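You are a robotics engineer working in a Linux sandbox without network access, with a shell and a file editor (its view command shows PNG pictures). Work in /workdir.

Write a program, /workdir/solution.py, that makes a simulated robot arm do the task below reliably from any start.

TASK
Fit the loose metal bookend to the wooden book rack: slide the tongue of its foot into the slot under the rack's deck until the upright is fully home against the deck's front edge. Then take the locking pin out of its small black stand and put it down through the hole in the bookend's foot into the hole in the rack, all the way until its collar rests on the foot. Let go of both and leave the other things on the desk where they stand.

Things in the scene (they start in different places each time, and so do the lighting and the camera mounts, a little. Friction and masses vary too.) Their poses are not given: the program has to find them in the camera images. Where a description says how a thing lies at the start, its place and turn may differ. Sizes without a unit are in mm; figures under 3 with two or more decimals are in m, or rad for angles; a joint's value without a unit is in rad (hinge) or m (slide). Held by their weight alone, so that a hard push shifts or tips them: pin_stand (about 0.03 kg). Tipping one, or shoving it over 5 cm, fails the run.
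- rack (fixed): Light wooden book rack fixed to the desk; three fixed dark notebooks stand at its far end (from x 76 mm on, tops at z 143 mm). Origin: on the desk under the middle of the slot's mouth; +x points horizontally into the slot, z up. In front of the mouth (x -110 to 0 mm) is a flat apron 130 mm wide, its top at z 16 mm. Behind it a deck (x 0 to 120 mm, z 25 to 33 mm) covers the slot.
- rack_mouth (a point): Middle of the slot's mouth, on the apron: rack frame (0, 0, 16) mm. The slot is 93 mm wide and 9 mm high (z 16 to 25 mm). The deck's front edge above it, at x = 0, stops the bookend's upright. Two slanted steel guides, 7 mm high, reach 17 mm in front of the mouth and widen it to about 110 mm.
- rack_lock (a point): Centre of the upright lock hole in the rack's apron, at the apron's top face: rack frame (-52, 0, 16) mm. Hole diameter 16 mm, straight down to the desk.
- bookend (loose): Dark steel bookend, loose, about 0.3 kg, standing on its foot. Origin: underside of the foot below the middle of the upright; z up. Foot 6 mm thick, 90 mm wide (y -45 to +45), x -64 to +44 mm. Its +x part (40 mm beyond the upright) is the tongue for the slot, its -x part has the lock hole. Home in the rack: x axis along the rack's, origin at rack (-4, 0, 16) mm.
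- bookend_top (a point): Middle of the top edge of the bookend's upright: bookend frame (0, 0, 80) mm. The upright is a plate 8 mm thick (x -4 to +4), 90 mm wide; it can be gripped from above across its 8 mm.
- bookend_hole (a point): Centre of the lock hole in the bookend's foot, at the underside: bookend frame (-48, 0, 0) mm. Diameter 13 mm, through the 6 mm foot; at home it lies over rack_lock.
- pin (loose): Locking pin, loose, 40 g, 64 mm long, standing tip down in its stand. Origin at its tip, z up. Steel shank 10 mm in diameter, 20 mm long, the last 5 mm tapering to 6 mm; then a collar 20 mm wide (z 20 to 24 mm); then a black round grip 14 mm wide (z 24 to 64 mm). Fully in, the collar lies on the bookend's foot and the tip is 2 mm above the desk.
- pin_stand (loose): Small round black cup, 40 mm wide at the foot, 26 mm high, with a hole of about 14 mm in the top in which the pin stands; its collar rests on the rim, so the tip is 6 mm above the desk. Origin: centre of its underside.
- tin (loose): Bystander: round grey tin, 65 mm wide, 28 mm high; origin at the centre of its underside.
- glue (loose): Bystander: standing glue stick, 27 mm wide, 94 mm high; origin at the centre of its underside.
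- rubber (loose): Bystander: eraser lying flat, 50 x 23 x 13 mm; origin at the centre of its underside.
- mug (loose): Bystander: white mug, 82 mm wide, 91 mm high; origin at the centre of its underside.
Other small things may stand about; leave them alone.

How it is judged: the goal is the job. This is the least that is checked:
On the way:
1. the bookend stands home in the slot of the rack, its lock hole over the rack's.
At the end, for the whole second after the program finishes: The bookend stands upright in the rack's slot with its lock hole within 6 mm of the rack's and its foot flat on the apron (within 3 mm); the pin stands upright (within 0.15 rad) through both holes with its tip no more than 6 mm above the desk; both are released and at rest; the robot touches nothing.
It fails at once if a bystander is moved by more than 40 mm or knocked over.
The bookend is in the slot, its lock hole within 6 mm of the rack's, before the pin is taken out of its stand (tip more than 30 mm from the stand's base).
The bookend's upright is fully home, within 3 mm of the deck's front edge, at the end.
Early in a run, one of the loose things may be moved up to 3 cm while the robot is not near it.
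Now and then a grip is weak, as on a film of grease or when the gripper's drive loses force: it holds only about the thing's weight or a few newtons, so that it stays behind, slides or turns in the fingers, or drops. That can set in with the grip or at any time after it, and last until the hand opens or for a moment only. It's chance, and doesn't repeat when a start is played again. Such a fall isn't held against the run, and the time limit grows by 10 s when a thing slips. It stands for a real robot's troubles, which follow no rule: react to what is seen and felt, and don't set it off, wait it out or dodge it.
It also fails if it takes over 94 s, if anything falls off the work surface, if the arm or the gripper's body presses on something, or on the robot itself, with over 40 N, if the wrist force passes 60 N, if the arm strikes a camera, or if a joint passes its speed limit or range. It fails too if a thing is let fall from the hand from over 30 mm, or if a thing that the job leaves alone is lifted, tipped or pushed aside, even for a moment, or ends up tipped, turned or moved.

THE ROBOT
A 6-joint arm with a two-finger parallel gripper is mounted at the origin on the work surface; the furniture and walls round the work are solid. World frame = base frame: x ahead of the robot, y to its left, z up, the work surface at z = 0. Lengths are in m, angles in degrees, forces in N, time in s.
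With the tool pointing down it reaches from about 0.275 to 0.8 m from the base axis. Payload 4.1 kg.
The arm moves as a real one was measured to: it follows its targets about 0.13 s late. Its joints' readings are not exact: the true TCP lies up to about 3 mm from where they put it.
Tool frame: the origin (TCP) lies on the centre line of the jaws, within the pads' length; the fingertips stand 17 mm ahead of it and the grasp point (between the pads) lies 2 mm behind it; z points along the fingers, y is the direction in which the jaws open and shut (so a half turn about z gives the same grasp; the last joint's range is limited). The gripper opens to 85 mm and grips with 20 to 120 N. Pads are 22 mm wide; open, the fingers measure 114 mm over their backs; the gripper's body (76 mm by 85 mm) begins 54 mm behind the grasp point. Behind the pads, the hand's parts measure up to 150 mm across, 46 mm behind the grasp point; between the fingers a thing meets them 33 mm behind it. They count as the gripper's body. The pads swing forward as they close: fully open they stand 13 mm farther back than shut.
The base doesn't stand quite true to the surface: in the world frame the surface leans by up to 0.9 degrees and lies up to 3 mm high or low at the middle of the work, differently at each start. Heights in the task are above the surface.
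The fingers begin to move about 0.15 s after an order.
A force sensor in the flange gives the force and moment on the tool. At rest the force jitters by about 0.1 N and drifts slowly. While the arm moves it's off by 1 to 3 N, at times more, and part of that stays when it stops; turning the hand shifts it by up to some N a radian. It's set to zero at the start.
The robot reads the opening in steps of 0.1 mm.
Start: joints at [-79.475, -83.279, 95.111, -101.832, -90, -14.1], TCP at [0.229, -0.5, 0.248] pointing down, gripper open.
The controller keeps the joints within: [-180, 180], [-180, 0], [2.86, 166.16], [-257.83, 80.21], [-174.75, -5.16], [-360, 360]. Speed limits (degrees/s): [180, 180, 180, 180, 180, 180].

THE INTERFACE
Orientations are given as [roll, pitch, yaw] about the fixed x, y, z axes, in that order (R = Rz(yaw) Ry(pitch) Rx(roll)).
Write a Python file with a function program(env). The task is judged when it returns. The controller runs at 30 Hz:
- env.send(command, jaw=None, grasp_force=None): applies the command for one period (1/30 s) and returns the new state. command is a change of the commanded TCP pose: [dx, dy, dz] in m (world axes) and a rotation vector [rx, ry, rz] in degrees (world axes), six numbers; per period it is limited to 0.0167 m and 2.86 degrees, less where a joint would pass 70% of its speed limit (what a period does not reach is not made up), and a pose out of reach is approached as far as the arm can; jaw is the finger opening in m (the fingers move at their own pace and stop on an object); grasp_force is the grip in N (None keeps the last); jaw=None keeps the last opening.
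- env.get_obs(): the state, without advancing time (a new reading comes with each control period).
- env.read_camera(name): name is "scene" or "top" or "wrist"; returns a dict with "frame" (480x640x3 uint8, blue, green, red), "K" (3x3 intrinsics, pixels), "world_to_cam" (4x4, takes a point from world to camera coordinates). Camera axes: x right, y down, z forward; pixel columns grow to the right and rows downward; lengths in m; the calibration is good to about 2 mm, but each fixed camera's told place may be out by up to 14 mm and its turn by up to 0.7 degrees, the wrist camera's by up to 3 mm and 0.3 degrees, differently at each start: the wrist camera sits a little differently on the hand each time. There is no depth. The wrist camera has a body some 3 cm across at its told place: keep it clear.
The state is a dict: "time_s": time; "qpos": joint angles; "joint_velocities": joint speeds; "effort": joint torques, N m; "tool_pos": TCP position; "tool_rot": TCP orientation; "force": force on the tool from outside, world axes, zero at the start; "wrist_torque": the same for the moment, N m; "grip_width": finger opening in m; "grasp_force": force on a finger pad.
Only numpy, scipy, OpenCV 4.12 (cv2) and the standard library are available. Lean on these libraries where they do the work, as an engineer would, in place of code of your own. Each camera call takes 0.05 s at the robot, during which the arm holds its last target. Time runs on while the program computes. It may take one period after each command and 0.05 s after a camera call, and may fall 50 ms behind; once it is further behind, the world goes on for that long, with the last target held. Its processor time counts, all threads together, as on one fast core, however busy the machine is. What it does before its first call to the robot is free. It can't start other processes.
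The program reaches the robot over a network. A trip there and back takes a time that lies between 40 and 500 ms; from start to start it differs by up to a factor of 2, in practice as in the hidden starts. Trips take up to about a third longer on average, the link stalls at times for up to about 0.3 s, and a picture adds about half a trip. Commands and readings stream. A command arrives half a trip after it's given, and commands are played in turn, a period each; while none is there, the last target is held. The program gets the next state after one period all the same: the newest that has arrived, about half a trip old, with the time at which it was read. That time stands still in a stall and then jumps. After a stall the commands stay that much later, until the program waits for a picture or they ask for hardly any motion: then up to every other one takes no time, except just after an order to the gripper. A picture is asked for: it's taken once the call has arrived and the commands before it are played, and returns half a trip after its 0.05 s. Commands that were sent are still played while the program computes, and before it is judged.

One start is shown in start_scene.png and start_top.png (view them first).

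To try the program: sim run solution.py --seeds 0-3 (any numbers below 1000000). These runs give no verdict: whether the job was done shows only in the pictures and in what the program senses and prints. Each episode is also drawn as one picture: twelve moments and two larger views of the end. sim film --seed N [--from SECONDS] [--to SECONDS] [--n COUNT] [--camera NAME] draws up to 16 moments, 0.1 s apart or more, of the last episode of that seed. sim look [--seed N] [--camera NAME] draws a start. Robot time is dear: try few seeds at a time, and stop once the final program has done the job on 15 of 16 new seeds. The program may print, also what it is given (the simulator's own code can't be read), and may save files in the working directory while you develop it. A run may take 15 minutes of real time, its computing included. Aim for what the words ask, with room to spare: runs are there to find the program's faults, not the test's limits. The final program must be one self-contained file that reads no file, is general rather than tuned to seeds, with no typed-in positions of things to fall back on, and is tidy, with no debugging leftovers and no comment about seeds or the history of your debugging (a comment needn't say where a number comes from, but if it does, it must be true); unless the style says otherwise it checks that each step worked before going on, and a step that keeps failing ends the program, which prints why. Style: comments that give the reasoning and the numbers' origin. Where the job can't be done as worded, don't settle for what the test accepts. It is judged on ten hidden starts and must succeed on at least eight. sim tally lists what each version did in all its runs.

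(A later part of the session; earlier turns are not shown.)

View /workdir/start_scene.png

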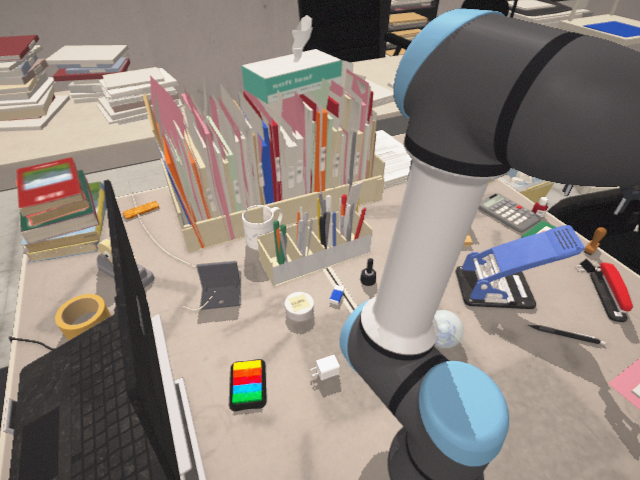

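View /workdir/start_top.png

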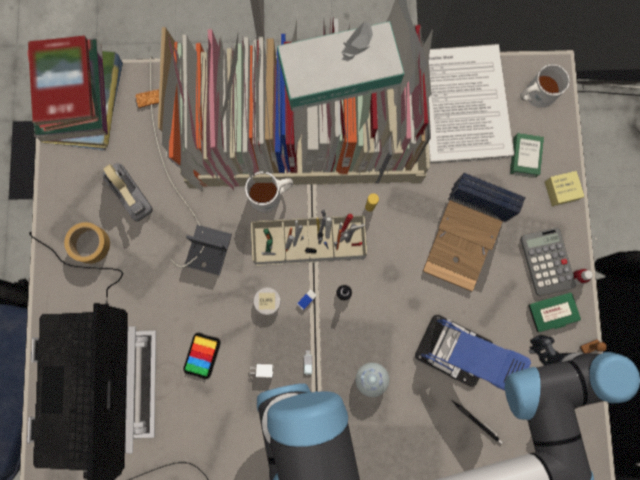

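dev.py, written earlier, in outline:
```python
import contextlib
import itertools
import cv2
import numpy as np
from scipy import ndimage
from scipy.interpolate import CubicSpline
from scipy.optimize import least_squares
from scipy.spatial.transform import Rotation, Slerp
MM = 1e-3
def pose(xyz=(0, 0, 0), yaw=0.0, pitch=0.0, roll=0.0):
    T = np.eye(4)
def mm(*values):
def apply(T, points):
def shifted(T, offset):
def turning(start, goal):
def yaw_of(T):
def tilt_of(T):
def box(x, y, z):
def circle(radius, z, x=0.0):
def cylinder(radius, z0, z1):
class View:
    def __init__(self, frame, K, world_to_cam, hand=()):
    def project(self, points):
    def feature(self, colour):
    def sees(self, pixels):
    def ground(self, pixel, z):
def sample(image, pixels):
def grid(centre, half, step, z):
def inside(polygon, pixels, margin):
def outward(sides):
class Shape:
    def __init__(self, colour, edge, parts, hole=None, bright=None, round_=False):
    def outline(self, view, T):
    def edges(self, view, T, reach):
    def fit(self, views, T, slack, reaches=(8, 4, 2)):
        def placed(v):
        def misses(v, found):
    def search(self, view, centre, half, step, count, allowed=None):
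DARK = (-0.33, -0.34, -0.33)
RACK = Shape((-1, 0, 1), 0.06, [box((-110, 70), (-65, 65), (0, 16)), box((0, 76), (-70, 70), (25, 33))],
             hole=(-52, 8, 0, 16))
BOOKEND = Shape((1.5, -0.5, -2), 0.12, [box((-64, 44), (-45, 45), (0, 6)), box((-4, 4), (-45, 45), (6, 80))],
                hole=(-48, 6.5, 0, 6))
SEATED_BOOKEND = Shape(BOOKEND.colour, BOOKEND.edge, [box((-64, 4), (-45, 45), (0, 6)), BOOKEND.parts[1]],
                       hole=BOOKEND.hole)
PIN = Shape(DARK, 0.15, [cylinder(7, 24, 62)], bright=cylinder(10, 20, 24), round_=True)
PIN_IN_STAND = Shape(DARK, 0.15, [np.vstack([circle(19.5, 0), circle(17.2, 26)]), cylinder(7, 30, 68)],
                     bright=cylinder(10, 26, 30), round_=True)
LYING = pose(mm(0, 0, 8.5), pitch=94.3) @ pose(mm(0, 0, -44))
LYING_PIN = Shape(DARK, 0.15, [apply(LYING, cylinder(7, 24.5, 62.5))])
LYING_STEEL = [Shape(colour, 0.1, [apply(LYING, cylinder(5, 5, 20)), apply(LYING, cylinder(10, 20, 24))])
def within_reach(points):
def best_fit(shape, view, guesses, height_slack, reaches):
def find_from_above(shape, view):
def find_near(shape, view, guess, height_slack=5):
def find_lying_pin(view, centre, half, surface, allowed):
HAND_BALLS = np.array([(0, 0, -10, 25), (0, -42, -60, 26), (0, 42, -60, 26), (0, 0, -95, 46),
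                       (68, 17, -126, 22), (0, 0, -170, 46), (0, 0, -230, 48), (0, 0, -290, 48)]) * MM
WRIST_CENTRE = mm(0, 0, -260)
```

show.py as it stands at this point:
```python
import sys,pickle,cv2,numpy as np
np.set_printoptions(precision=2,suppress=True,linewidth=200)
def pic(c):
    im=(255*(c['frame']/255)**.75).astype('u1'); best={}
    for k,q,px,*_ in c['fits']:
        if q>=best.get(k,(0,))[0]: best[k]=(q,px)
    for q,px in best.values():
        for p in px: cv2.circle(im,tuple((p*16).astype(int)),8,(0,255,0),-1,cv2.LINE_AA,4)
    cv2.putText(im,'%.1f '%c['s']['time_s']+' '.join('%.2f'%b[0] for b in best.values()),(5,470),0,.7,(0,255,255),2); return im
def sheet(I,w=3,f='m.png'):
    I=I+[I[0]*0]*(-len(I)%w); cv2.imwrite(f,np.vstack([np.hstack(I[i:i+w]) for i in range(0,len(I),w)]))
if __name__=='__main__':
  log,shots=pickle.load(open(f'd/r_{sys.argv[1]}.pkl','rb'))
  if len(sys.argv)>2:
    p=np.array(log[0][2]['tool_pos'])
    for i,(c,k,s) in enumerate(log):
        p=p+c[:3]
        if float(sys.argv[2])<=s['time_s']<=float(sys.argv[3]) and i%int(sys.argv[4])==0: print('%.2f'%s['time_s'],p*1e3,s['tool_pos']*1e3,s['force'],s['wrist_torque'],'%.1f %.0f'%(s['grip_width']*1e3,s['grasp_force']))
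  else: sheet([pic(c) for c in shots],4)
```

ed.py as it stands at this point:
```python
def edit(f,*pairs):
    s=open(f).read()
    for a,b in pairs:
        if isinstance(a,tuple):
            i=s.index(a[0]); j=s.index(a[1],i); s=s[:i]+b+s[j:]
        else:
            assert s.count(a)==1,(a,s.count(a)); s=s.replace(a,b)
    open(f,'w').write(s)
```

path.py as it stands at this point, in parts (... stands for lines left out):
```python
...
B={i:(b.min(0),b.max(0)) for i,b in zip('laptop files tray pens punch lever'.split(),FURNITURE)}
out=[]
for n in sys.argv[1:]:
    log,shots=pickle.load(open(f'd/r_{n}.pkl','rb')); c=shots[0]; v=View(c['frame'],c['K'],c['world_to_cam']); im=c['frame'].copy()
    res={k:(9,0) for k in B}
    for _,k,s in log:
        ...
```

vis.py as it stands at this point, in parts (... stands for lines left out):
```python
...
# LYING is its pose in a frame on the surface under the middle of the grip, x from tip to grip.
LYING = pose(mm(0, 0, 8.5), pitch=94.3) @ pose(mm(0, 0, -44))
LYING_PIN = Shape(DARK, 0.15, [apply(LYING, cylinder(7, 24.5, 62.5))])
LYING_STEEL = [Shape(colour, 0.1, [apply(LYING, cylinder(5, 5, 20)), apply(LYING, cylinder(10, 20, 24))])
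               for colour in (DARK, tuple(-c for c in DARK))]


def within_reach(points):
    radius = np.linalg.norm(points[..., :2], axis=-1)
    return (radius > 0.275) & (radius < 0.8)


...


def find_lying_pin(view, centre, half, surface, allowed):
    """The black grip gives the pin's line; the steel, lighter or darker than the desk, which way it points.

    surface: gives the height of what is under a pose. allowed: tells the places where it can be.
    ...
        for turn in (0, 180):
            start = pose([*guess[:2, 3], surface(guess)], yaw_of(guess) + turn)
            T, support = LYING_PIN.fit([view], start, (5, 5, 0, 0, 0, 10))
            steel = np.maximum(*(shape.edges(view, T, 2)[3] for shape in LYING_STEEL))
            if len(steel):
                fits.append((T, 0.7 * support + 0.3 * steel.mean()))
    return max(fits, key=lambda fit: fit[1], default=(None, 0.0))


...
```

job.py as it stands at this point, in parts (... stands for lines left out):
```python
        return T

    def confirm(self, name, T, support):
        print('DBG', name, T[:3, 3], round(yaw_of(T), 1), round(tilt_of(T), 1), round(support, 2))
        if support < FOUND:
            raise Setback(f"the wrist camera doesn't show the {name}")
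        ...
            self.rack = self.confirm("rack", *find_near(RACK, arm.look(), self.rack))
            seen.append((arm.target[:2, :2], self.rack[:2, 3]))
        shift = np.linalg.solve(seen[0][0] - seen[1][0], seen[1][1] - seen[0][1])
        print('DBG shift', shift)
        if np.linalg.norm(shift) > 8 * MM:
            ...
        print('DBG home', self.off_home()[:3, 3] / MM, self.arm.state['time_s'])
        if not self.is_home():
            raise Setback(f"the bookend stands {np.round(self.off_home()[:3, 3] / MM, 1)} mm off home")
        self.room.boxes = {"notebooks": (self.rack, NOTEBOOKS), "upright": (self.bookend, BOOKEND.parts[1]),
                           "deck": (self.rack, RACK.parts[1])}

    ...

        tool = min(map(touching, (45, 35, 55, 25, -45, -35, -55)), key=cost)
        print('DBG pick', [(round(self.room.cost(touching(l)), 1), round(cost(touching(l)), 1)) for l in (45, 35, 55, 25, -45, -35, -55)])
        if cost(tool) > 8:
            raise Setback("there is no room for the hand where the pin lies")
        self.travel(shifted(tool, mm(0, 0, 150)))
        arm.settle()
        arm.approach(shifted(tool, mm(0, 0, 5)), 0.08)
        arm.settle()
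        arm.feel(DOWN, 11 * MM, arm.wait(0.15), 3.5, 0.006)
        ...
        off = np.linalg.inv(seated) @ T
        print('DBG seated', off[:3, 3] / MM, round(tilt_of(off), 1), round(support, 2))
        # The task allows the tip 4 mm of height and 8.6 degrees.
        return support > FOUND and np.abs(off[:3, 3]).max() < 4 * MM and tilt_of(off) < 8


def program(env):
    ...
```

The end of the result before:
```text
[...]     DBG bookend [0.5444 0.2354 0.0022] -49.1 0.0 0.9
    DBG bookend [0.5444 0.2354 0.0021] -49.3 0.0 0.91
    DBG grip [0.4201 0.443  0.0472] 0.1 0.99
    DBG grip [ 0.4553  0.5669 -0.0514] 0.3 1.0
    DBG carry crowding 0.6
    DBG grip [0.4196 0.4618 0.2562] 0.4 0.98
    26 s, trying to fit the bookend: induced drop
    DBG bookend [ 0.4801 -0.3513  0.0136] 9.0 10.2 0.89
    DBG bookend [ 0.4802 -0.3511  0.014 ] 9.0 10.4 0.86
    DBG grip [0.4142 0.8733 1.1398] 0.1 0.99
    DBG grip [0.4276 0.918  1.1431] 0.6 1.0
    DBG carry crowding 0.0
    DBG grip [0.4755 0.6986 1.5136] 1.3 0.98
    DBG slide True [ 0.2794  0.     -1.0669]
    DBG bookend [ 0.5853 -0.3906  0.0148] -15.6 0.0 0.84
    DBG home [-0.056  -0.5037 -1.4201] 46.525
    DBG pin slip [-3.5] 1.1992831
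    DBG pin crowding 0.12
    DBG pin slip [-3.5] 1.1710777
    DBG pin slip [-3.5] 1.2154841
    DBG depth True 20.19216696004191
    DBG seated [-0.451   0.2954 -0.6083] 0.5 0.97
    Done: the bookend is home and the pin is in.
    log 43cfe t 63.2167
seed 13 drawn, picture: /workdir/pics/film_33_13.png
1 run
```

```bash
cd /workdir; python3 path.py 59a6f a371a abaf5 2b7c9 43cfe; cat > t11.py <<'E'
from dev import *
from show import *
o=[]
for n,t0,t1,yaw in (('59a6f',49,58,-57),('a371a',42,50,-28),('abaf5',40,45,108)):
    log,sh=pickle.load(open(f'd/r_{n}.pkl','rb'))
    for c in sh:
        if t0<c['s']['time_s']<t1 and c['fits']:
            v=View(c['frame'],c['K'],c['world_to_cam']); f=max(c['fits'],key=lambda f:f[1]); v.P=f[4]; r=[]
            for turn in (0,180):
                T,q=LYING_PIN.fit([v],pose(f[3][:3,3],yaw+turn),(5,5,0,0,0,10))
                r.append(q); r.append(np.maximum(*(s.edges(v,T,2)[3] for s in LYING_STEEL)).mean())
                g=np.array([[[x,y,10] for x in range(-38,-27)] for y in (-9,0,9)])*MM
                L=sample(v.log,v.project(apply(T,g))); r.append(np.minimum(np.linalg.norm(L[1]-L[0],axis=1),np.linalg.norm(L[1]-L[2],axis=1)).mean())
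                b=L[...,0]-L[...,2]; r.append(10*(b[1]-np.maximum(b[0],b[2])).mean())
            print(n,np.array(r)); last=c
    o.append(pic(last))
o.append(pic(pickle.load(open('d/r_43cfe.pkl','rb'))[1][9]))
sheet(o,2)
E
python3 t11.py; sim film --seed 19 --from 49 --to 66 --n 12 --camera top
```

View /workdir/m.png

```text
59a6f {'laptop': (0.026, 9.1), 'files': (0.091, 8.6), 'tray': (0.034, 44.2), 'pens': (0.024, 7.2), 'punch': (0.055, 73.4), 'lever': (0.043, 2.2)}
a371a {'laptop': (0.069, 10.8), 'files': (0.007, 48.7), 'tray': (0.04, 39.5), 'pens': (0.008, 39.6), 'punch': (0.069, 36.8), 'lever': (0.015, 63.3)}
abaf5 {'laptop': (0.057, 8.8), 'files': (0.097, 26.4), 'tray': (0.021, 38.3), 'pens': (-0.012, 37.9), 'punch': (0.084, 22.0), 'lever': (0.043, 2.3)}
2b7c9 {'laptop': (0.132, 17.0), 'files': (0.013, 11.8), 'tray': (0.027, 43.2), 'pens': (0.023, 41.7), 'punch': (0.068, 22.9), 'lever': (0.04, 2.2)}
43cfe {'laptop': (0.083, 9.0), 'files': (0.049, 9.3), 'tray': (0.04, 51.5), 'pens': (0.023, 7.5), 'punch': (0.053, 51.5), 'lever': (0.046, 2.1)}
59a6f [ 0.79  0.8   0.38  1.15  0.74  0.32  0.03 -0.07]
59a6f [ 0.8   0.76  0.41  1.2   0.84  0.54  0.03 -0.  ]
59a6f [ 0.86  0.77  0.43  1.21  0.82  0.47  0.03 -0.11]
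a371a [ 0.82  0.56  0.33  1.02  0.83  0.48  0.02 -0.02]
a371a [ 0.99  0.5   0.29  0.88  0.98  0.6   0.06 -0.12]
a371a [ 0.97  0.55  0.28  0.91  0.96  0.55  0.14 -0.17]
abaf5 [ 0.83  0.82  0.36  1.13  0.79  0.63  0.25 -0.01]
abaf5 [0.7  0.87 0.15 1.12 0.86 0.47 0.24 0.08]
picture: /workdir/pics/part_2_19.png
```

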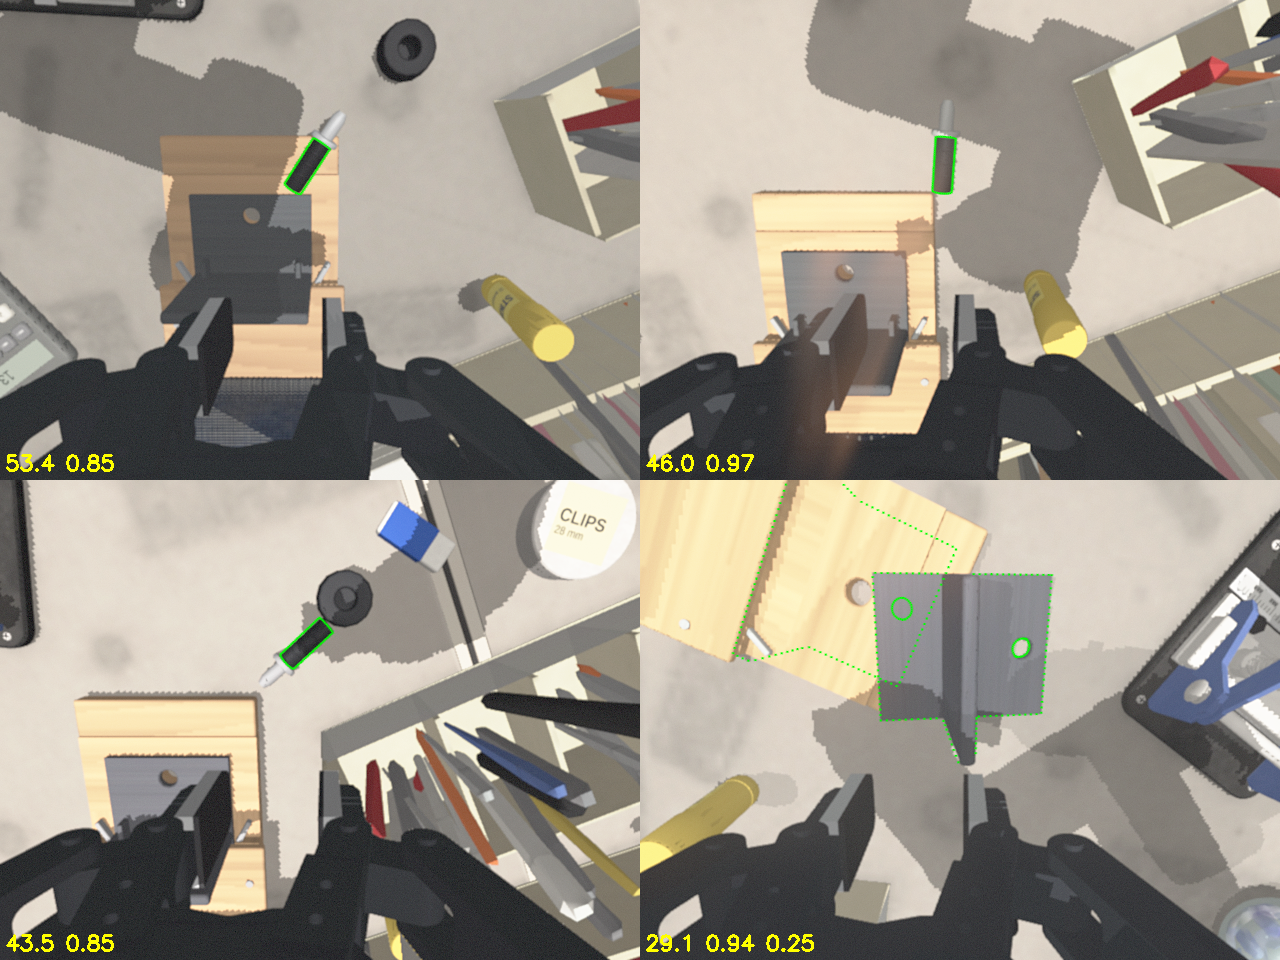

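```bash
cd /workdir; python3 - <<'E'
from ed import edit
edit('vis.py',(("LYING_STEEL =","\n\ndef within_reach"),'''# Three lines of points in that frame: along the shank, and beside it on either side.
SHANK_LINES = np.array([[(x, y, 10) for x in range(-38, -27)] for y in (0, -9, 9)]) * MM
'''),
("the steel, lighter or darker than the desk, which way it points.","the shank, bluer than desk or rack, which way it points."),
(("            steel = np.maximum","    return max(fits"),'''            colours = sample(view.log, view.project(apply(T, SHANK_LINES)))
            blue = colours[..., 0] - colours[..., 2]
            # In pictures of a fallen pin the shank stood out by about 0.1.
            steel = np.clip((blue[0] - blue[1:].max(0)).mean() / 0.08, 0, 1)
            fits.append((T, 0.65 * support + 0.35 * steel))
'''))
edit('job.py',("cost(tool) > 8","cost(tool) > 6"),("mm(0, 0, 5)), 0.08)","mm(0, 0, 5)))"),
('''        self.room.boxes = {"notebooks": (self.rack, NOTEBOOKS), "upright"''','''        print(f"The bookend is home, {abs(self.off_home()[0, 3]) / MM:.1f} mm from the deck's edge.")
        self.room.boxes = {"notebooks": (self.rack, NOTEBOOKS), "upright"'''),
('''        return support > FOUND and np.abs(off[:3, 3]).max() < 4 * MM and tilt_of(off) < 8
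''','''        if support < FOUND or np.abs(off[:3, 3]).max() > 4 * MM or tilt_of(off) > 8:
            return False
        print(f"The pin is seated: height {off[2, 3] / MM:+.1f} mm, tilt {tilt_of(off):.1f} degrees.")
        return True
'''))
E
cat > head.py <<'E'
"""Slide the bookend into the book rack and lock it with the pin.

The top camera finds the things roughly and the wrist camera exactly, both by fitting the things'
outlines to edges in the picture. Every contact is made by feel, and every step is checked in a
picture afterwards. After a setback, such as a slip, the step starts again from a fresh look.
"""

E
cat > build.sh <<'E'
cat head.py vis.py arm.py job.py dbg.py > dev.py
cat head.py vis.py arm.py job.py | grep -v "print('DBG" > solution.py
python3 -c "import solution, dev"
E
sh build.sh && sed -n '/^# -* job/,$p' solution.py
```

```bash
cd /workdir; sh build.sh && sim run dev.py --seeds 100-107 > o.txt; grep -vE "DBG (shift|lean|pin crowding)|printed|drawn" o.txt; python3 path.py $(grep -oP 'log \K\w+' o.txt)
```

```text
# --------------------------------------------------------------------- job

DOWN = np.array([0.0, 0.0, -1.0])
FOUND = 0.5  # least share of a thing's outline that must lie on edges
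TRIES = 4
JAW = 32 * MM  # room round the upright and the pin, yet the knuckles clear the notebooks

HOME = pose(mm(-4, 0, 16))  # the bookend in the rack's frame
ENTRY = pose(mm(-58, 0, 16))  # on the apron, the tongue just inside the guides' wide end
NOTEBOOKS = box((76, 120), (-70, 70), (0, 143))
UPRIGHT_GRIP = mm(0, 0, 62)  # the TCP in the bookend's frame
MOST_SLIDE = 35 * MM  # so much of the upright is then between the pads
CARRY_HEIGHT = 112 * MM  # of the foot: over the tallest bystander (94 mm)
PIN_GRIP = 46 * MM  # TCP above the tip: the fingertips end 5 mm above the collar
SHANK = 20 * MM


def hand(xyz, yaw, lean=0.0):
    """The tool pointing down, its camera towards `yaw`; a positive lean tips the wrist that way."""
    return pose(xyz, yaw, lean, 180)


def viewpoint(point, yaw, distance, lean=0.0):
    """A tool pose that shows `point` in the part of the wrist picture that the fingers leave free."""
    return hand(point, yaw, lean) @ pose((-40 * MM, -5 * MM, -distance))


def distance_between(a, b):
    return np.linalg.norm((a - b)[:2, 3])


class Job:
    def __init__(self, env):
        self.arm = Arm(env)
        self.parked = self.arm.target  # from here the arm hides nothing from the top camera
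        self.room = None
        self.rack = self.bookend = self.stand = None  # latest poses
        self.pin_left_at = None  # where the hand last had the pin
        self.from_above = {}  # the top camera's sightings, until the wrist camera confirms them
        self.desk = {}  # y and z where each thing was first found standing

    def run(self):
        for name, step in (("find the things", self.survey), ("fit the bookend", self.fit_bookend),
                           ("put the pin in", self.fit_pin)):
            for _ in range(TRIES):
                try:
                    step()
                    break
                except Setback as why:
                    print(f"{self.arm.state['time_s']:.0f} s, trying to {name}: {why}")
            else:
                print(f"Stopped: couldn't {name} in {TRIES} tries.")
                return
        print("Done: the bookend is home and the pin is in.")

    def travel(self, goal):
        """Move the empty hand; all but short hops go above the things on the desk."""
        arm = self.arm
        if distance_between(arm.target, goal) < 0.07:
            arm.rise(max(goal[2, 3] - 0.02, 0.125))
            arm.move(goal, 0.1)
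            return
        arm.rise(0.15)
        above = shifted(goal, (0, 0, max(0.15 - goal[2, 3], 0)))
        arm.move(above, way=self.room.route(arm.target, above)[0])
        arm.move(goal, 0.1)

    def look_at(self, point, yaw, distance, lean=0.0):
        """Take a wrist picture of a point, standing off to one side where there is little room."""
        ideal = viewpoint(point, yaw, distance, lean)
        choices = [ideal @ pose(mm(x, y, 0)) for x in (-25, 0, 15) for y in range(-60, 61, 20)]
        self.travel(min(choices, key=lambda T: self.room.cost(T) + 8 * distance_between(T, ideal)))
        return self.arm.look()

    @contextlib.contextmanager
    def handling(self):
        """Let go and draw back afterwards; after a setback, first set down what is still held."""
        arm = self.arm
        try:
            yield
        except Setback:
            if arm.held_width:
                arm.settle()
                arm.feel(DOWN, arm.target[2, 3] - 25 * MM, arm.wait(0.15), 3.5, 0.01)
            raise
        finally:
            arm.release(JAW)
            arm.rise(0.125)

    def spot(self, name, shape, view):
        T, support = find_from_above(shape, view)
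        if support < FOUND:
            raise Setback(f"the top camera doesn't show the {name}")
        self.from_above[name] = T
        return T

    def confirm(self, name, T, support):
        if support < FOUND:
            raise Setback(f"the wrist camera doesn't show the {name}")
        if name in self.from_above:
            self.room.anchor(name, self.from_above.pop(name), T)
            self.desk.setdefault(name, (T[1, 3], T[2, 3]))
        return T

    def desk_height(self, T):
        """The pin is too small to show its distance, but the rack and the bookend have shown the desk's."""
        return np.interp(T[1, 3], *np.array(sorted(self.desk.values())).T)

    def survey(self):
        """Find everything roughly, then the rack exactly, and calibrate the wrist camera on it."""
        arm = self.arm
        arm.open(JAW)
        arm.move(self.parked)
        top = arm.look_down()
        rack = self.spot("rack", RACK, top)
        bookend = self.spot("bookend", BOOKEND, top)
        stand = self.spot("pin", PIN_IN_STAND, top)
        things = (RACK, rack), (BOOKEND, bookend), (PIN_IN_STAND, stand)
        self.room = Room(top, [apply(T, part) for shape, T in things for part in shape.parts])

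        # An error in the camera's place turns with the hand while the rack stays: two turns give it.
        self.rack, seen = rack, []
        for turn in (-55, -125):
            arm.move(viewpoint(apply(self.rack, mm(-40, 0, 0)), yaw_of(self.rack) + turn, 0.2))
            self.rack = self.confirm("rack", *find_near(RACK, arm.look(), self.rack))
            seen.append((arm.target[:2, :2], self.rack[:2, 3]))
        shift = np.linalg.solve(seen[0][0] - seen[1][0], seen[1][1] - seen[0][1])
        if np.linalg.norm(shift) > 8 * MM:
            raise Setback("two looks at the rack disagree")
        arm.camera_shift[:2] = shift
        self.rack = shifted(self.rack, arm.target[:3, :3] @ arm.camera_shift)

        correction = (self.rack - rack)[:3, 3] * [1, 1, 0]
        self.bookend, self.stand = shifted(bookend, correction), shifted(stand, correction)
        self.room.boxes = {"notebooks": (self.rack, NOTEBOOKS),
                           "pin": (self.stand, box((-30, 30), (-30, 30), (0, 70)))}

    # The bookend

    def fit_bookend(self):
        self.locate_bookend()
        if not self.is_home():
            with self.handling():
                grip = self.grip_bookend()
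                if not self.in_slot():
                    grip = self.carry_bookend(grip)
                self.slide_home(grip)
        self.check_bookend()

    def off_home(self):
        return np.linalg.inv(self.rack @ HOME) @ self.bookend

    def in_slot(self):
        """Whether the tongue is between the guides or under the deck, where it mustn't be lifted."""
        off = self.off_home()
        x, y, z = off[:3, 3] / MM
        return -46 < x < 5 and abs(y) < 8 and abs(z) < 5 and abs(yaw_of(off)) < 10

    def is_home(self):
        # Half of the 3 mm that the task allows along the slot.
        return self.in_slot() and self.off_home()[0, 3] > -1.5 * MM

    def bookend_lean(self):
        """The jaws fit the flat upright at any lean; leaning keeps the wrist off tall neighbours."""
        place, yaw = self.bookend[:3, 3], yaw_of(self.bookend) - 90

        def cost(lean):
            poses = [hand(place + UPRIGHT_GRIP + mm(0, 0, up), yaw, lean) for up in (0, 45, 90)]
            return self.room.cost(*poses) + abs(lean) / 50

        return min((0, 8, 16, 24, 30, -8, -16), key=cost)

    def locate_bookend(self):
        if self.bookend is None:
            self.travel(self.parked)
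            self.arm.settle()
            self.bookend = self.spot("bookend", BOOKEND, self.arm.look_down())
        for distance in (0.19, 0.15):
            guess = self.bookend
            view = self.look_at(guess[:3, 3], yaw_of(guess) - 90, distance, self.bookend_lean())
            self.bookend = None  # if it isn't there, the next try asks the top camera
            self.bookend = self.confirm("bookend", *self.see_bookend(view, guess))

    def see_bookend(self, view, guess):
        """It usually stands on the desk; after a setback it may be in the slot or propped on an edge."""
        fits = [find_near(BOOKEND, view, pose(guess[:3, 3], yaw_of(guess)))]
        if distance_between(guess, self.rack) < 0.15:
            along = [self.rack @ HOME @ pose(mm(x, 0, 0)) for x in range(0, -64, -8)]
            fits += [best_fit(shape, view, along, 3, (8, 4, 2)) for shape in (BOOKEND, SEATED_BOOKEND)]
        T, support = max(fits, key=lambda fit: fit[1])
        if support < 0.7:
            for pitch, roll in itertools.product((-14, 0, 14), repeat=2):
                start = T @ pose(mm(0, 0, 8), 0, pitch, roll)
                propped, share = BOOKEND.fit([view], start, (10, 10, 15, 15, 15, 10), (16, 8, 8, 4, 2))
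                # With two more freedoms it has to fit clearly better.
                fits.append((propped, share - 0.08))
        return max(fits, key=lambda fit: fit[1])

    def grip_bookend(self):
        """Grip the upright; returns the tool's pose in the bookend's frame."""
        grip = hand(UPRIGHT_GRIP, -90, self.bookend_lean())
        self.take(self.bookend @ grip, self.bookend[:3, 2], 8 * MM, 80)
        return grip

    def take(self, tool, up, width, force):
        """Come down along `up` from where the fingertips clear the thing by 10 mm, and close."""
        arm = self.arm
        arm.move(shifted(tool, up * 45 * MM))
        arm.settle()
        arm.approach(tool)
        arm.settle()
        arm.grip(width, force)

    def measure_grip(self, grip):
        """Where the bookend is in the hand now: between flat pads it can only slide and swing."""
        view = self.arm.look()
        tool = self.arm.tool
        expected = tool @ np.linalg.inv(grip)
        slack = (1, 10, 10, 5, 0, 0)
        fits = [BOOKEND.fit([view], expected @ pose(mm(0, 0, -drop)), slack) for drop in range(0, 36, 7)]
        T, support = max(fits, key=lambda fit: fit[1] + 0.05 * (fit is fits[0]))
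        change = np.linalg.inv(expected) @ T
        if support < FOUND:
            return None
        # Less than this is within the error of one picture.
        if np.linalg.norm(change[:3, 3]) < 2.5 * MM and tilt_of(change) < 2.5:
            return grip
        return np.linalg.inv(T) @ tool

    def lift_bookend(self, grip, height, foot):
        """Lift in two stages, and bring it back if it slides in either."""
        arm = self.arm
        clear = shifted(arm.target, mm(0, 0, 12))
        for stage in (clear, self.room.way_up(clear, height, foot)):
            arm.move(stage, 0.13)
            now = self.measure_grip(grip)
            slid = MOST_SLIDE if now is None else np.linalg.norm((now - grip)[:3, 3])
            if slid > 5 * MM:
                if stage is not clear:
                    arm.approach(shifted(clear, -DOWN * slid), 0.08)
                raise Setback("the bookend slid in the fingers as it was lifted")

    def carry_bookend(self, grip):
        """Take the bookend to the rack and set it on the apron. Returns the grip as it is by then."""
        arm = self.arm
        entry = self.rack @ ENTRY
        height = 60 * MM if distance_between(self.bookend, entry) < 0.04 else CARRY_HEIGHT
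        goal = shifted(entry @ grip, (0, 0, height - entry[2, 3]))
        foot = np.c_[apply(np.linalg.inv(grip), box((-45, 25), (-27, 27), (20,))), [25 * MM] * 4]
        try:
            self.lift_bookend(grip, goal[2, 3], foot)
            way, crowding = self.room.route(arm.target, goal, foot)
            arm.move(goal, 0.22, way)
            now = self.measure_grip(grip)
            # If the picture is unclear, allow for all that it can have slid.
            grip, doubt = (grip, MOST_SLIDE) if now is None else (now, 6 * MM)
            arm.approach(shifted(entry @ grip, -DOWN * doubt), 0.07)
            arm.settle()
            if not arm.feel(DOWN, doubt + 6 * MM, arm.wait(0.15), 3.5, 0.008):
                raise Setback("the bookend didn't touch the apron")
            arm.wait(0.2)
        finally:
            below = arm.tool @ np.linalg.inv(grip)
            self.bookend = pose([*below[:2, 3], self.rack[2, 3]], yaw_of(below))
        return grip

    def slide_home(self, grip):
        arm = self.arm
        inward = self.rack[:3, 0]

        def to_go():
            self.bookend = arm.target @ np.linalg.inv(grip)
            return -self.off_home()[0, 3]

        rest = arm.wait(0.15)
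        # Along the slot the hand is softer (6 N/mm); 9 N is well above the foot's friction.
        stopped = (to_go() > 5 * MM and arm.feel(inward, to_go() - 3 * MM, rest, 9, 0.018)
                   or arm.feel(inward, to_go() + 5 * MM, rest, 9, 0.007))
        short = to_go()
        arm.wait(0.2)
        if stopped and short > 3 * MM:
            arm.move(shifted(arm.target, -inward * 8 * MM), 0.02)
            raise Setback(f"the bookend stuck {short / MM:.0f} mm short of home")

    def check_bookend(self):
        """Look with the hand turned as it will be for the pin, so that errors in its turn cancel."""
        view = self.look_at(apply(self.rack, mm(-52, 0, 0)), self.pin_yaw, 0.15)
        guesses = [self.rack @ HOME @ pose(mm(x, 0, 0)) for x in (0, -6, -12)]
        self.bookend = self.confirm("bookend", *best_fit(SEATED_BOOKEND, view, guesses, 2, (8, 4, 2)))
        if not self.is_home():
            raise Setback(f"the bookend stands {np.round(self.off_home()[:3, 3] / MM, 1)} mm off home")
        print(f"The bookend is home, {abs(self.off_home()[0, 3]) / MM:.1f} mm from the deck's edge.")
        self.room.boxes = {"notebooks": (self.rack, NOTEBOOKS), "upright": (self.bookend, BOOKEND.parts[1]),
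                           "deck": (self.rack, RACK.parts[1])}

    # The pin

    @property
    def pin_yaw(self):
        """Over the hole the jaws stand across the rack: lengthwise the knuckles would meet the upright."""
        return yaw_of(self.rack) - 180

    @property
    def hole(self):
        """The pose of the pin as its tip enters the bookend's hole."""
        return pose([*apply(self.bookend, mm(-48, 0, 0))[:2], self.rack[2, 3] + 22 * MM], self.pin_yaw)

    def fit_pin(self):
        left = self.pin_left_at
        if left is not None and distance_between(left, self.hole) < 0.03 and self.pin_is_seated():
            return
        in_stand = (left is None or distance_between(left, self.stand) < 0.03) and self.pin_is_in_stand()
        with self.handling():
            grip = self.pull_pin() if in_stand else self.pick_up_pin(self.locate_fallen_pin())
            try:
                self.insert_pin(self.carry_pin(grip, in_stand))
            finally:
                self.pin_left_at = self.arm.tool
        if not self.pin_is_seated():
            raise Setback("the pin isn't seen seated in the hole")

    def stand_yaw(self):
        """The pin is round, so the hand can take it at whichever turn has the most room."""
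        place = apply(self.stand, mm(0, 0, 6)) - DOWN * PIN_GRIP

        def cost(turn):
            poses = [hand(place + mm(0, 0, up), self.pin_yaw + turn) for up in (0, 50)]
            return self.room.cost(*poses) + abs(turn) / 150

        return self.pin_yaw + min(range(-90, 91, 15), key=cost)

    def pin_is_in_stand(self):
        for distance in (0.17, 0.115):
            self.stand[2, 3] = self.desk_height(self.stand)
            view = self.look_at(self.stand[:3, 3], self.stand_yaw(), distance)
            T, support = find_near(PIN_IN_STAND, view, self.stand, 0)
            # The stand alone makes up half the outline, so the pin has to show as well.
            if support < FOUND or PIN.edges(view, shifted(T, mm(0, 0, 6)), 3)[3].mean() < 0.4:
                return False
            self.stand = self.confirm("pin", T, support)
        return True

    def pull_pin(self):
        """Grip the pin, with the hand turned as it was for the picture; returns the tool in the pin's frame."""
        arm = self.arm
        grip = hand(-DOWN * PIN_GRIP, 0)
        self.take(pose(apply(self.stand, mm(0, 0, 6)), yaw_of(arm.target)) @ grip, -DOWN, 14 * MM, 40)
        arm.move(shifted(arm.target, mm(0, 0, 10)))
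        if self.pin_slip() > 4 * MM:
            arm.release(JAW)
            raise Setback("the pin didn't come up with the hand")
        return grip

    def surface_under(self, T):
        x, y, _ = apply(np.linalg.inv(self.rack), T[:3, 3]) / MM
        # The bookend's foot, the deck and the apron: x from, x to, half width, height.
        for near, far, half, top in ((-68, 0, 45, 22), (0, 76, 70, 33), (-110, 0, 65, 16)):
            if near < x < far and abs(y) < half:
                return self.rack[2, 3] + top * MM
        return self.desk_height(T)

    def locate_fallen_pin(self):
        """Look round where the pin was lost, then watch it until it lies still."""
        def was_bare(places):
            return within_reach(places) & (self.room.clearance(places) > 0)

        def look(point, distance, half):
            view = self.look_at(point, self.pin_yaw, distance)
            return find_lying_pin(view, point, half, self.surface_under, was_bare)

        start = self.stand if self.pin_left_at is None else self.pin_left_at
        for offset in ((0, 0), (-0.13, 0), (0.13, 0), (0, 0.25)):
            point = np.r_[start[:2, 3] + offset, self.desk_height(start)]
            if self.room.cost(viewpoint(point, self.pin_yaw, 0.22)) > 1:
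                continue
            T, support = look(point, 0.22, 0.2)
            if support < 0.6:
                continue
            for _ in range(6):
                before = T
                T, support = look(T[:3, 3], 0.19, 0.1)
                self.confirm("fallen pin", T, support)
                if distance_between(T, before) < 1.5 * MM:
                    return T
            self.pin_left_at = T
            raise Setback("the pin keeps rolling")
        raise Setback("the pin is nowhere to be seen")

    def over_hole(self, grip):
        """The cost and tool pose of the roomiest way to hold the pin's tip at the hole."""
        poses = [self.hole @ pose(yaw=turn) @ grip for turn in range(0, 360, 15)]
        return min(((self.room.cost(shifted(T, DOWN * SHANK)), T) for T in poses), key=lambda c: c[0])

    def pick_up_pin(self, lying):
        """Grip a lying pin with the hand leaning; leaning as far the other way then stands it upright."""
        arm = self.arm
        self.room.boxes["stand"] = (self.stand, box((-20, 20), (-20, 20), (0, 26)))
        self.pin_left_at = lying
        to_pin = np.linalg.inv(lying @ LYING)

        def touching(lean):
            # The corner of the fingertips (17 mm ahead, 11 mm aside) is on the surface.
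            height = 17 * np.cos(np.radians(lean)) + 11 * np.sin(np.radians(abs(lean)))
            return lying @ hand(mm(4, 0, height), 0 if lean > 0 else 180, lean)

        def cost(tool):
            return self.room.cost(tool) + self.over_hole(to_pin @ tool)[0]

        tool = min(map(touching, (45, 35, 55, 25, -45, -35, -55)), key=cost)
        if cost(tool) > 6:
            raise Setback("there is no room for the hand where the pin lies")
        self.travel(shifted(tool, mm(0, 0, 150)))
        arm.settle()
        arm.approach(shifted(tool, mm(0, 0, 5)))
        arm.settle()
        arm.feel(DOWN, 11 * MM, arm.wait(0.15), 3.5, 0.006)
        # The pads swing forward as they close.
        arm.move(shifted(arm.target, mm(0, 0, 2.5)))
        arm.settle()
        arm.grip(14 * MM, 50)
        return to_pin @ arm.target

    def pin_slip(self):
        """How far the pin has slid out: where, between the pads, its black grip ends at the collar."""
        view = self.arm.look()
        ahead = np.arange(8, 60, 0.5) * MM
        front = np.stack(np.broadcast_arrays(7 * MM, mm(-1, 0, 1)[:, None], ahead), -1)
        dark = sample(view.feature(DARK), view.project(apply(self.arm.tool, front))).mean(0)
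        lighter = np.flatnonzero(dark < np.median(dark[:10]) - 0.5)
        return ahead[lighter[0]] - (PIN_GRIP - 24 * MM) if len(lighter) else 0.0

    def carry_pin(self, grip, upright):
        """Bring the pin over the hole; returns the tool pose at which its tip enters."""
        arm = self.arm
        entering = self.hole @ grip if upright else self.over_hole(grip)[1]
        tip = np.r_[apply(np.linalg.inv(grip), mm(0, 0, 8)), 8 * MM][None]
        # Carry it low if there is room, so that it wouldn't fall far.
        for height in (25 * MM, 100 * MM) if upright else (120 * MM,):
            goal = shifted(entering, -DOWN * height)
            way, crowding = self.room.route(shifted(arm.target, (0, 0, (goal - arm.target)[2, 3])), goal, tip)
            if crowding < 0.6:
                break
        arm.rise(goal[2, 3], 0.08)
        # A pin that hangs lower than planned would drag its stand along.
        if upright and self.pin_slip() > 4 * MM:
            raise Setback("the pin slid in the fingers as it was lifted")
        arm.move(goal, 0.2, way)
        slip = self.pin_slip() if upright else 0.0
        return shifted(entering, -DOWN * max(slip, 0))

    def insert_pin(self, entering):
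        arm = self.arm
        across = entering[:3, 1]
        along = np.cross(across, DOWN)
        # The taper finds the hole from 3.5 mm. The jaws centre the pin, so it is off mostly along the pads.
        for x, y in ((0, 0), (4, 0), (-4, 0), (0, 4), (0, -4), (8, 0), (-8, 0)):
            aim = shifted(entering, (x * along + y * across) * MM)
            arm.move(shifted(aim, -DOWN * 6 * MM), 0.08)
            arm.settle()
            felt = arm.feel(DOWN, SHANK + 10 * MM, arm.wait(0.15), 3.5, 0.008)
            depth = (aim - arm.target)[2, 3]
            if depth > SHANK / 2:
                arm.wait(0.2)
                return
            arm.move(shifted(aim, -DOWN * 6 * MM))
        raise Setback("the pin doesn't find the hole")

    def pin_is_seated(self):
        """Two pictures from 50 mm apart give the pin's height."""
        seated = shifted(self.hole, DOWN * SHANK)
        views = []
        for side in (0, -50):
            self.travel(hand(seated[:3, 3], self.pin_yaw) @ pose(mm(-10, side, -125)))
            views.append(self.arm.look())
        T, support = PIN.fit(views, seated, (3, 3, 10, 3, 3, 0))
        off = np.linalg.inv(seated) @ T
        # The task allows the tip 4 mm of height and 8.6 degrees.
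        if support < FOUND or np.abs(off[:3, 3]).max() > 4 * MM or tilt_of(off) > 8:
            return False
        print(f"The pin is seated: height {off[2, 3] / MM:+.1f} mm, tilt {tilt_of(off):.1f} degrees.")
        return True


def program(env):
    cv2.setNumThreads(1)
    Job(env).run()
```

```text
seed 100: ran (59.9 s, 4.67 s of it while the program computed)
  peaks (forces smoothed over 0.04 s; joint_speed as a share of its limit): {'wrist_N': 25.82, 'joint_speed': 0.45}
    DBG rack [ 0.6036 -0.376  -0.0024] -23.8 0.0 0.5
    DBG rack [ 0.5951 -0.3725  0.    ] -23.7 0.0 0.95
    DBG bookend [ 0.4696  0.3198 -0.0004] 30.8 0.0 0.91
    DBG bookend [0.4699 0.3198 0.0007] 30.7 0.0 0.96
    DBG grip [ 0.0341  0.6535 -0.0066] 0.4 1.0
    DBG grip [ 0.0606  0.7513 -0.0164] 0.8 0.99
    DBG carry crowding 0.59
    DBG grip [ 0.197   0.8849 -0.2822] 0.8 1.0
    DBG slide True [-4.4754 -0.      1.3127]
    30 s, trying to fit the bookend: the bookend stuck 4 mm short of home
    DBG bookend [ 0.5872 -0.3618  0.0157] -23.9 0.0 0.8
    DBG bookend [ 0.5878 -0.3622  0.0202] -23.8 0.0 0.7
    DBG slide True [-4.5232 -0.1856  4.1825]
    39 s, trying to fit the bookend: the bookend stuck 5 mm short of home
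    DBG bookend [ 0.5872 -0.3618  0.0159] -24.0 0.0 0.81
    DBG bookend [ 0.5881 -0.3617  0.02  ] -23.8 0.0 0.79
    DBG slide True [-4.5633  0.435   3.9312]
    49 s, trying to fit the bookend: the bookend stuck 5 mm short of home
    DBG bookend [ 0.5871 -0.3618  0.0154] -24.0 0.0 0.78
    DBG bookend [ 0.5879 -0.3621  0.0203] -23.9 0.0 0.7
    DBG slide True [-4.4822 -0.053   4.2772]
    58 s, trying to fit the bookend: the bookend stuck 4 mm short of home
    Stopped: couldn't fit the bookend in 4 tries.
    log aced7 t 58.45
seed 101: ran (47.99 s, 2.6 s of it while the program computed)
  peaks (forces smoothed over 0.04 s; joint_speed as a share of its limit): {'wrist_N': 21.88, 'joint_speed': 0.43}
    DBG rack [ 0.5181 -0.462   0.0016] -3.2 0.0 0.96
    DBG rack [ 0.518  -0.4621  0.0025] -3.0 0.0 0.95
    DBG bookend [ 0.4542  0.2298 -0.0051] -6.2 0.0 0.89
    DBG bookend [ 0.4544  0.2299 -0.0043] -6.3 0.0 0.9
    DBG grip [ 0.2054 -0.0377  0.6934] 0.2 1.0
    DBG grip [ 0.2043 -0.0051  0.6332] 0.0 1.0
    DBG carry crowding 0.62
    DBG grip [0.1706 0.1651 0.2721] 0.4 0.96
    DBG slide True [-0.8759 -0.     -1.3013]
    DBG bookend [ 0.5133 -0.4622  0.0157] -3.0 0.0 0.91
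    DBG home [-0.6081 -0.4353 -2.7996] 29.8583
    The bookend is home, 0.6 mm from the deck's edge.
    DBG pin [ 0.5323 -0.2277 -0.0007] 0.0 0.0 0.99
    DBG pin [ 0.5319 -0.2275 -0.0007] 0.0 0.0 0.91
    DBG pin slip [-3.5] 2.2171237
    DBG pin slip [-3.5] 2.2331629
    DBG pin slip [-3.5] 1.8590052
    DBG depth True 21.92945422907185
    DBG seated [-1.1541  0.043  -1.486 ] 2.2 0.96
    The pin is seated: height -1.5 mm, tilt 2.2 degrees.
    Done: the bookend is home and the pin is in.
    log 86774 t 46.5917
seed 102: ran (48.65 s, 2.46 s of it while the program computed)
  peaks (forces smoothed over 0.04 s; joint_speed as a share of its limit): {'wrist_N': 25.76, 'joint_speed': 0.43}
    DBG rack [ 0.5113 -0.3286 -0.007 ] -14.3 0.0 0.98
    DBG rack [ 0.5081 -0.328  -0.0065] -14.1 0.0 0.99
    DBG bookend [ 0.4344  0.3035 -0.0021] 17.5 0.0 0.94
    DBG bookend [ 0.4345  0.3037 -0.0019] 17.4 0.0 0.95
    DBG grip [0.4667 0.2916 0.3311] 0.5 0.93
    DBG grip [0.5341 0.3829 0.1894] 0.4 0.92
    DBG carry crowding 0.69
    DBG grip [ 0.4909  0.6086 -0.0705] 1.1 0.99
    DBG slide True [-0.3437  0.     -0.608 ]
    DBG bookend [ 0.5057 -0.3258  0.0074] -13.9 0.0 0.86
    DBG home [-0.3099 -0.8862 -2.16  ] 30.3583
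    The bookend is home, 0.3 mm from the deck's edge.
    DBG pin [ 0.3917 -0.1802 -0.0058] 0.0 0.0 1.0
    DBG pin [ 0.3916 -0.1802 -0.0058] 0.0 0.0 1.0
    DBG pin slip [-2.5] 1.41804
    DBG pin slip [-2.5] 1.4409995
    DBG pin slip [-2.5] 1.4204173
    DBG depth True 19.633921066254853
    DBG seated [-0.7109  0.4373 -0.8438] 1.0 0.93
    The pin is seated: height -0.8 mm, tilt 1.0 degrees.
    Done: the bookend is home and the pin is in.
    log 9671b t 47.2417
seed 103: ran (50.3 s, 2.5 s of it while the program computed)
  peaks (forces smoothed over 0.04 s; joint_speed as a share of its limit): {'wrist_N': 30.2, 'joint_speed': 0.43}
    DBG rack [ 0.538  -0.4107 -0.0021] 6.4 0.0 0.97
    DBG rack [ 0.5377 -0.4091 -0.0018] 6.7 0.0 0.95
    DBG bookend [ 0.4548  0.2879 -0.0038] 10.0 0.0 0.91
    DBG bookend [ 0.455   0.2879 -0.0033] 10.1 0.0 0.97
    DBG grip [0.3935 0.1465 0.5828] 0.3 1.0
    DBG grip [0.4134 0.267  0.8328] 1.2 0.99
    DBG carry crowding 0.65
    DBG grip [0.3624 0.1899 0.7   ] 0.8 0.99
    DBG slide True [-0.634   0.     -1.7719]
    DBG bookend [ 0.5347 -0.411   0.0116] 6.6 0.0 0.87
    DBG home [-0.3621 -0.8553 -2.5791] 31.425
    The bookend is home, 0.4 mm from the deck's edge.
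    DBG pin [ 0.4355 -0.2392 -0.0025] 0.0 0.0 1.0
    DBG pin [ 0.4354 -0.2391 -0.0025] 0.0 0.0 0.99
    DBG pin slip [-1.] 1.5846376
    DBG pin slip [-1.] 1.5341852
    DBG pin slip [-1.] 1.6040354
    DBG depth True 19.65100072948535
    DBG seated [-1.4054  0.3941 -1.4015] 1.9 0.92
    The pin is seated: height -1.4 mm, tilt 1.9 degrees.
    Done: the bookend is home and the pin is in.
    log df199 t 48.875
seed 104: ran (52.7 s, 2.57 s of it while the program computed)
  peaks (forces smoothed over 0.04 s; joint_speed as a share of its limit): {'wrist_N': 24.48, 'joint_speed': 0.43}
    DBG rack [ 0.5512 -0.4247 -0.0027] -20.8 0.0 0.97
    DBG rack [ 0.5506 -0.4252 -0.0027] -20.5 0.0 0.97
    DBG bookend [0.4198 0.1975 0.0019] -6.8 0.0 0.9
    DBG bookend [0.4199 0.1975 0.0019] -6.8 0.0 0.89
    DBG grip [0.2735 0.2704 0.3035] 0.9 0.99
    DBG grip [0.2622 0.2433 0.3475] 0.7 0.95
    DBG carry crowding 0.7
    DBG grip [ 0.2482  0.4999 -0.0091] 0.7 0.97
    DBG slide True [ 0.3487 -0.      0.3614]
    DBG bookend [ 0.5465 -0.4236  0.0125] -20.8 0.0 0.85
    DBG home [-0.1881 -0.4869 -0.7161] 30.8083
    The bookend is home, 0.2 mm from the deck's edge.
    DBG pin [ 0.4412 -0.0696 -0.0001] 0.0 0.0 0.99
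    DBG pin [ 0.4411 -0.0695 -0.0001] 0.0 0.0 0.86
    DBG pin slip [-2.5] 1.0274963
    DBG pin slip [-2.5] 1.2201781
    DBG pin slip [-3.] 0.9943342
    DBG depth True 19.20287129472257
    DBG seated [-0.8878  0.1882 -0.2733] 0.7 0.95
    The pin is seated: height -0.3 mm, tilt 0.7 degrees.
    Done: the bookend is home and the pin is in.
    log e4096 t 51.2833
seed 105: ran (55.11 s, 2.62 s of it while the program computed)
  peaks (forces smoothed over 0.04 s; joint_speed as a share of its limit): {'wrist_N': 35.69, 'joint_speed': 0.42}
    DBG rack [ 0.5059 -0.3064  0.0042] -6.4 0.0 0.97
    DBG rack [ 0.5034 -0.3035  0.0044] -6.1 0.0 0.95
    DBG bookend [0.5286 0.2708 0.0022] 9.1 0.0 0.9
    DBG bookend [0.5287 0.2708 0.0024] 9.2 0.0 0.9
    DBG grip [-0.0554  0.16    0.244 ] 0.2 1.0
    DBG grip [0.0144 0.2724 0.136 ] 0.6 0.99
    DBG carry crowding 0.59
    DBG grip [-0.0816  0.4125  0.034 ] 0.3 0.98
    DBG slide True [-0.1438 -0.3012 -1.995 ]
    DBG bookend [ 0.5027 -0.3043  0.0182] -6.2 0.0 0.86
    DBG home [-0.0039 -1.5599 -2.2657] 30.4
    The bookend is home, 0.0 mm from the deck's edge.
    DBG pin [ 0.4117 -0.1603  0.0037] 0.0 0.0 1.0
    DBG pin [ 0.4118 -0.1601  0.0037] 0.0 0.0 0.95
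    DBG pin slip [7.] 1.6894059
    38 s, trying to put the pin in: the pin didn't come up with the hand
    DBG pin [ 0.4116 -0.1605  0.0037] 0.0 0.0 0.99
    DBG pin [ 0.4117 -0.1604  0.0037] 0.0 0.0 0.96
    DBG pin slip [-2.5] 1.6746771
    DBG pin slip [-2.5] 1.6533132
    DBG pin slip [-2.5] 1.6694684
    DBG depth True 20.092294432056125
    DBG seated [-1.0663  0.1205 -0.9916] 1.3 0.89
    The pin is seated: height -1.0 mm, tilt 1.3 degrees.
    Done: the bookend is home and the pin is in.
    log bf68f t 53.7
seed 106: ran (48.78 s, 2.5 s of it while the program computed)
  peaks (forces smoothed over 0.04 s; joint_speed as a share of its limit): {'wrist_N': 23.2, 'joint_speed': 0.45}
    DBG rack [ 0.4994 -0.4155 -0.0014] -8.3 0.0 0.99
    DBG rack [ 0.4971 -0.4154 -0.0016] -8.0 0.0 0.98
    DBG bookend [0.5908 0.2415 0.0033] -21.9 0.0 0.88
    DBG bookend [0.5906 0.2416 0.0038] -21.9 0.0 0.89
    DBG grip [-0.0645 -0.1065  0.4494] 1.1 1.0
    DBG grip [-0.0358  0.1056  0.4802] 1.2 1.0
    DBG carry crowding 0.45
    DBG grip [-0.063   0.1516  0.3913] 0.8 0.97
    DBG slide True [-0.633  0.    -1.195]
    DBG bookend [ 0.4941 -0.4141  0.0115] -8.1 0.0 0.89
    DBG home [-0.0632 -0.9377 -2.8836] 31.1333
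    The bookend is home, 0.1 mm from the deck's edge.
    DBG pin [ 0.4503 -0.2643 -0.0003] 0.0 0.0 1.0
    DBG pin [ 0.4503 -0.2641 -0.0003] 0.0 0.0 0.99
    DBG pin slip [-1.] 1.2775102
    DBG pin slip [-1.] 1.2566504
    DBG pin slip [-1.] 1.3181665
    DBG depth True 19.122419733139203
    DBG seated [-1.0779 -0.1445 -1.5238] 1.6 0.86
    The pin is seated: height -1.5 mm, tilt 1.6 degrees.
    Done: the bookend is home and the pin is in.
    log 9297f t 47.3667
seed 107: ran (55.38 s, 3.12 s of it while the program computed)
  peaks (forces smoothed over 0.04 s; joint_speed as a share of its limit): {'wrist_N': 17.82, 'joint_speed': 0.45}
    DBG rack [ 0.5142 -0.4092  0.0011] 2.2 0.0 0.9
    DBG rack [ 0.512  -0.4095  0.0013] 2.4 0.0 0.96
    DBG bookend [ 0.4291  0.2698 -0.0034] 25.6 0.0 0.94
    DBG bookend [ 0.4288  0.27   -0.003 ] 25.7 0.0 0.93
    DBG grip [ -0.5091   0.4086 -10.9421] 0.5 1.0
    16 s, trying to fit the bookend: the bookend slid in the fingers as it was lifted
    DBG bookend [ 0.4286  0.2697 -0.0035] 25.7 0.0 0.95
    DBG bookend [ 0.4284  0.2698 -0.0032] 25.8 0.0 0.94
    DBG grip [-0.564   0.3396  0.6198] 0.1 1.0
    DBG grip [-0.3726  0.3624 -2.3941] 0.4 1.0
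    DBG carry crowding 0.48
    DBG grip [-0.4014  0.5927 -2.8659] 0.1 0.98
    DBG slide True [-0.2462  0.     -0.7937]
    DBG bookend [ 0.5089 -0.4086  0.0153] 2.2 0.0 0.87
    DBG home [-0.0491 -0.6856 -2.0278] 37.7583
    The bookend is home, 0.0 mm from the deck's edge.
    DBG pin [ 0.363  -0.2422  0.    ] 0.0 0.0 1.0
    DBG pin [ 0.363  -0.2419  0.    ] 0.0 0.0 0.99
    DBG pin slip [-4.] 1.930588
    DBG pin slip [-4.] 1.9923348
    DBG pin slip [-4.] 2.0008695
    DBG depth True 19.97116834831429
    DBG seated [-0.8163 -0.347  -1.2419] 0.6 0.9
    The pin is seated: height -1.2 mm, tilt 0.6 degrees.
    Done: the bookend is home and the pin is in.
    log 1a344 t 53.975
8 run
aced7 {'laptop': (0.016, 10.3), 'files': (0.033, 50.2), 'tray': (0.102, 7.7), 'pens': (0.024, 7.7), 'punch': (0.095, 19.4), 'lever': (0.045, 2.3)}
86774 {'laptop': (0.05, 10.0), 'files': (0.062, 32.7), 'tray': (0.025, 34.8), 'pens': (0.021, 32.6), 'punch': (0.068, 21.9), 'lever': (0.04, 2.1)}
9671b {'laptop': (0.023, 10.3), 'files': (0.125, 27.0), 'tray': (0.049, 33.2), 'pens': (0.025, 33.1), 'punch': (0.046, 35.3), 'lever': (0.042, 2.3)}
df199 {'laptop': (0.016, 9.2), 'files': (0.129, 27.7), 'tray': (0.044, 36.5), 'pens': (0.026, 34.2), 'punch': (0.069, 36.5), 'lever': (0.041, 2.2)}
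e4096 {'laptop': (0.067, 9.0), 'files': (0.119, 6.5), 'tray': (0.019, 36.3), 'pens': (0.002, 34.2), 'punch': (0.095, 22.6), 'lever': (0.043, 2.2)}
bf68f {'laptop': (0.034, 9.8), 'files': (0.094, 11.1), 'tray': (0.044, 33.0), 'pens': (0.021, 31.8), 'punch': (0.058, 22.5), 'lever': (0.041, 2.2)}
9297f {'laptop': (0.088, 8.6), 'files': (0.033, 10.1), 'tray': (0.046, 36.0), 'pens': (0.026, 7.9), 'punch': (0.048, 23.3), 'lever': (0.038, 2.2)}
1a344 {'laptop': (0.005, 8.7), 'files': (0.143, 6.4), 'tray': (0.089, 40.4), 'pens': (0.029, 7.0), 'punch': (0.015, 42.2), 'lever': (0.039, 2.2)}
```

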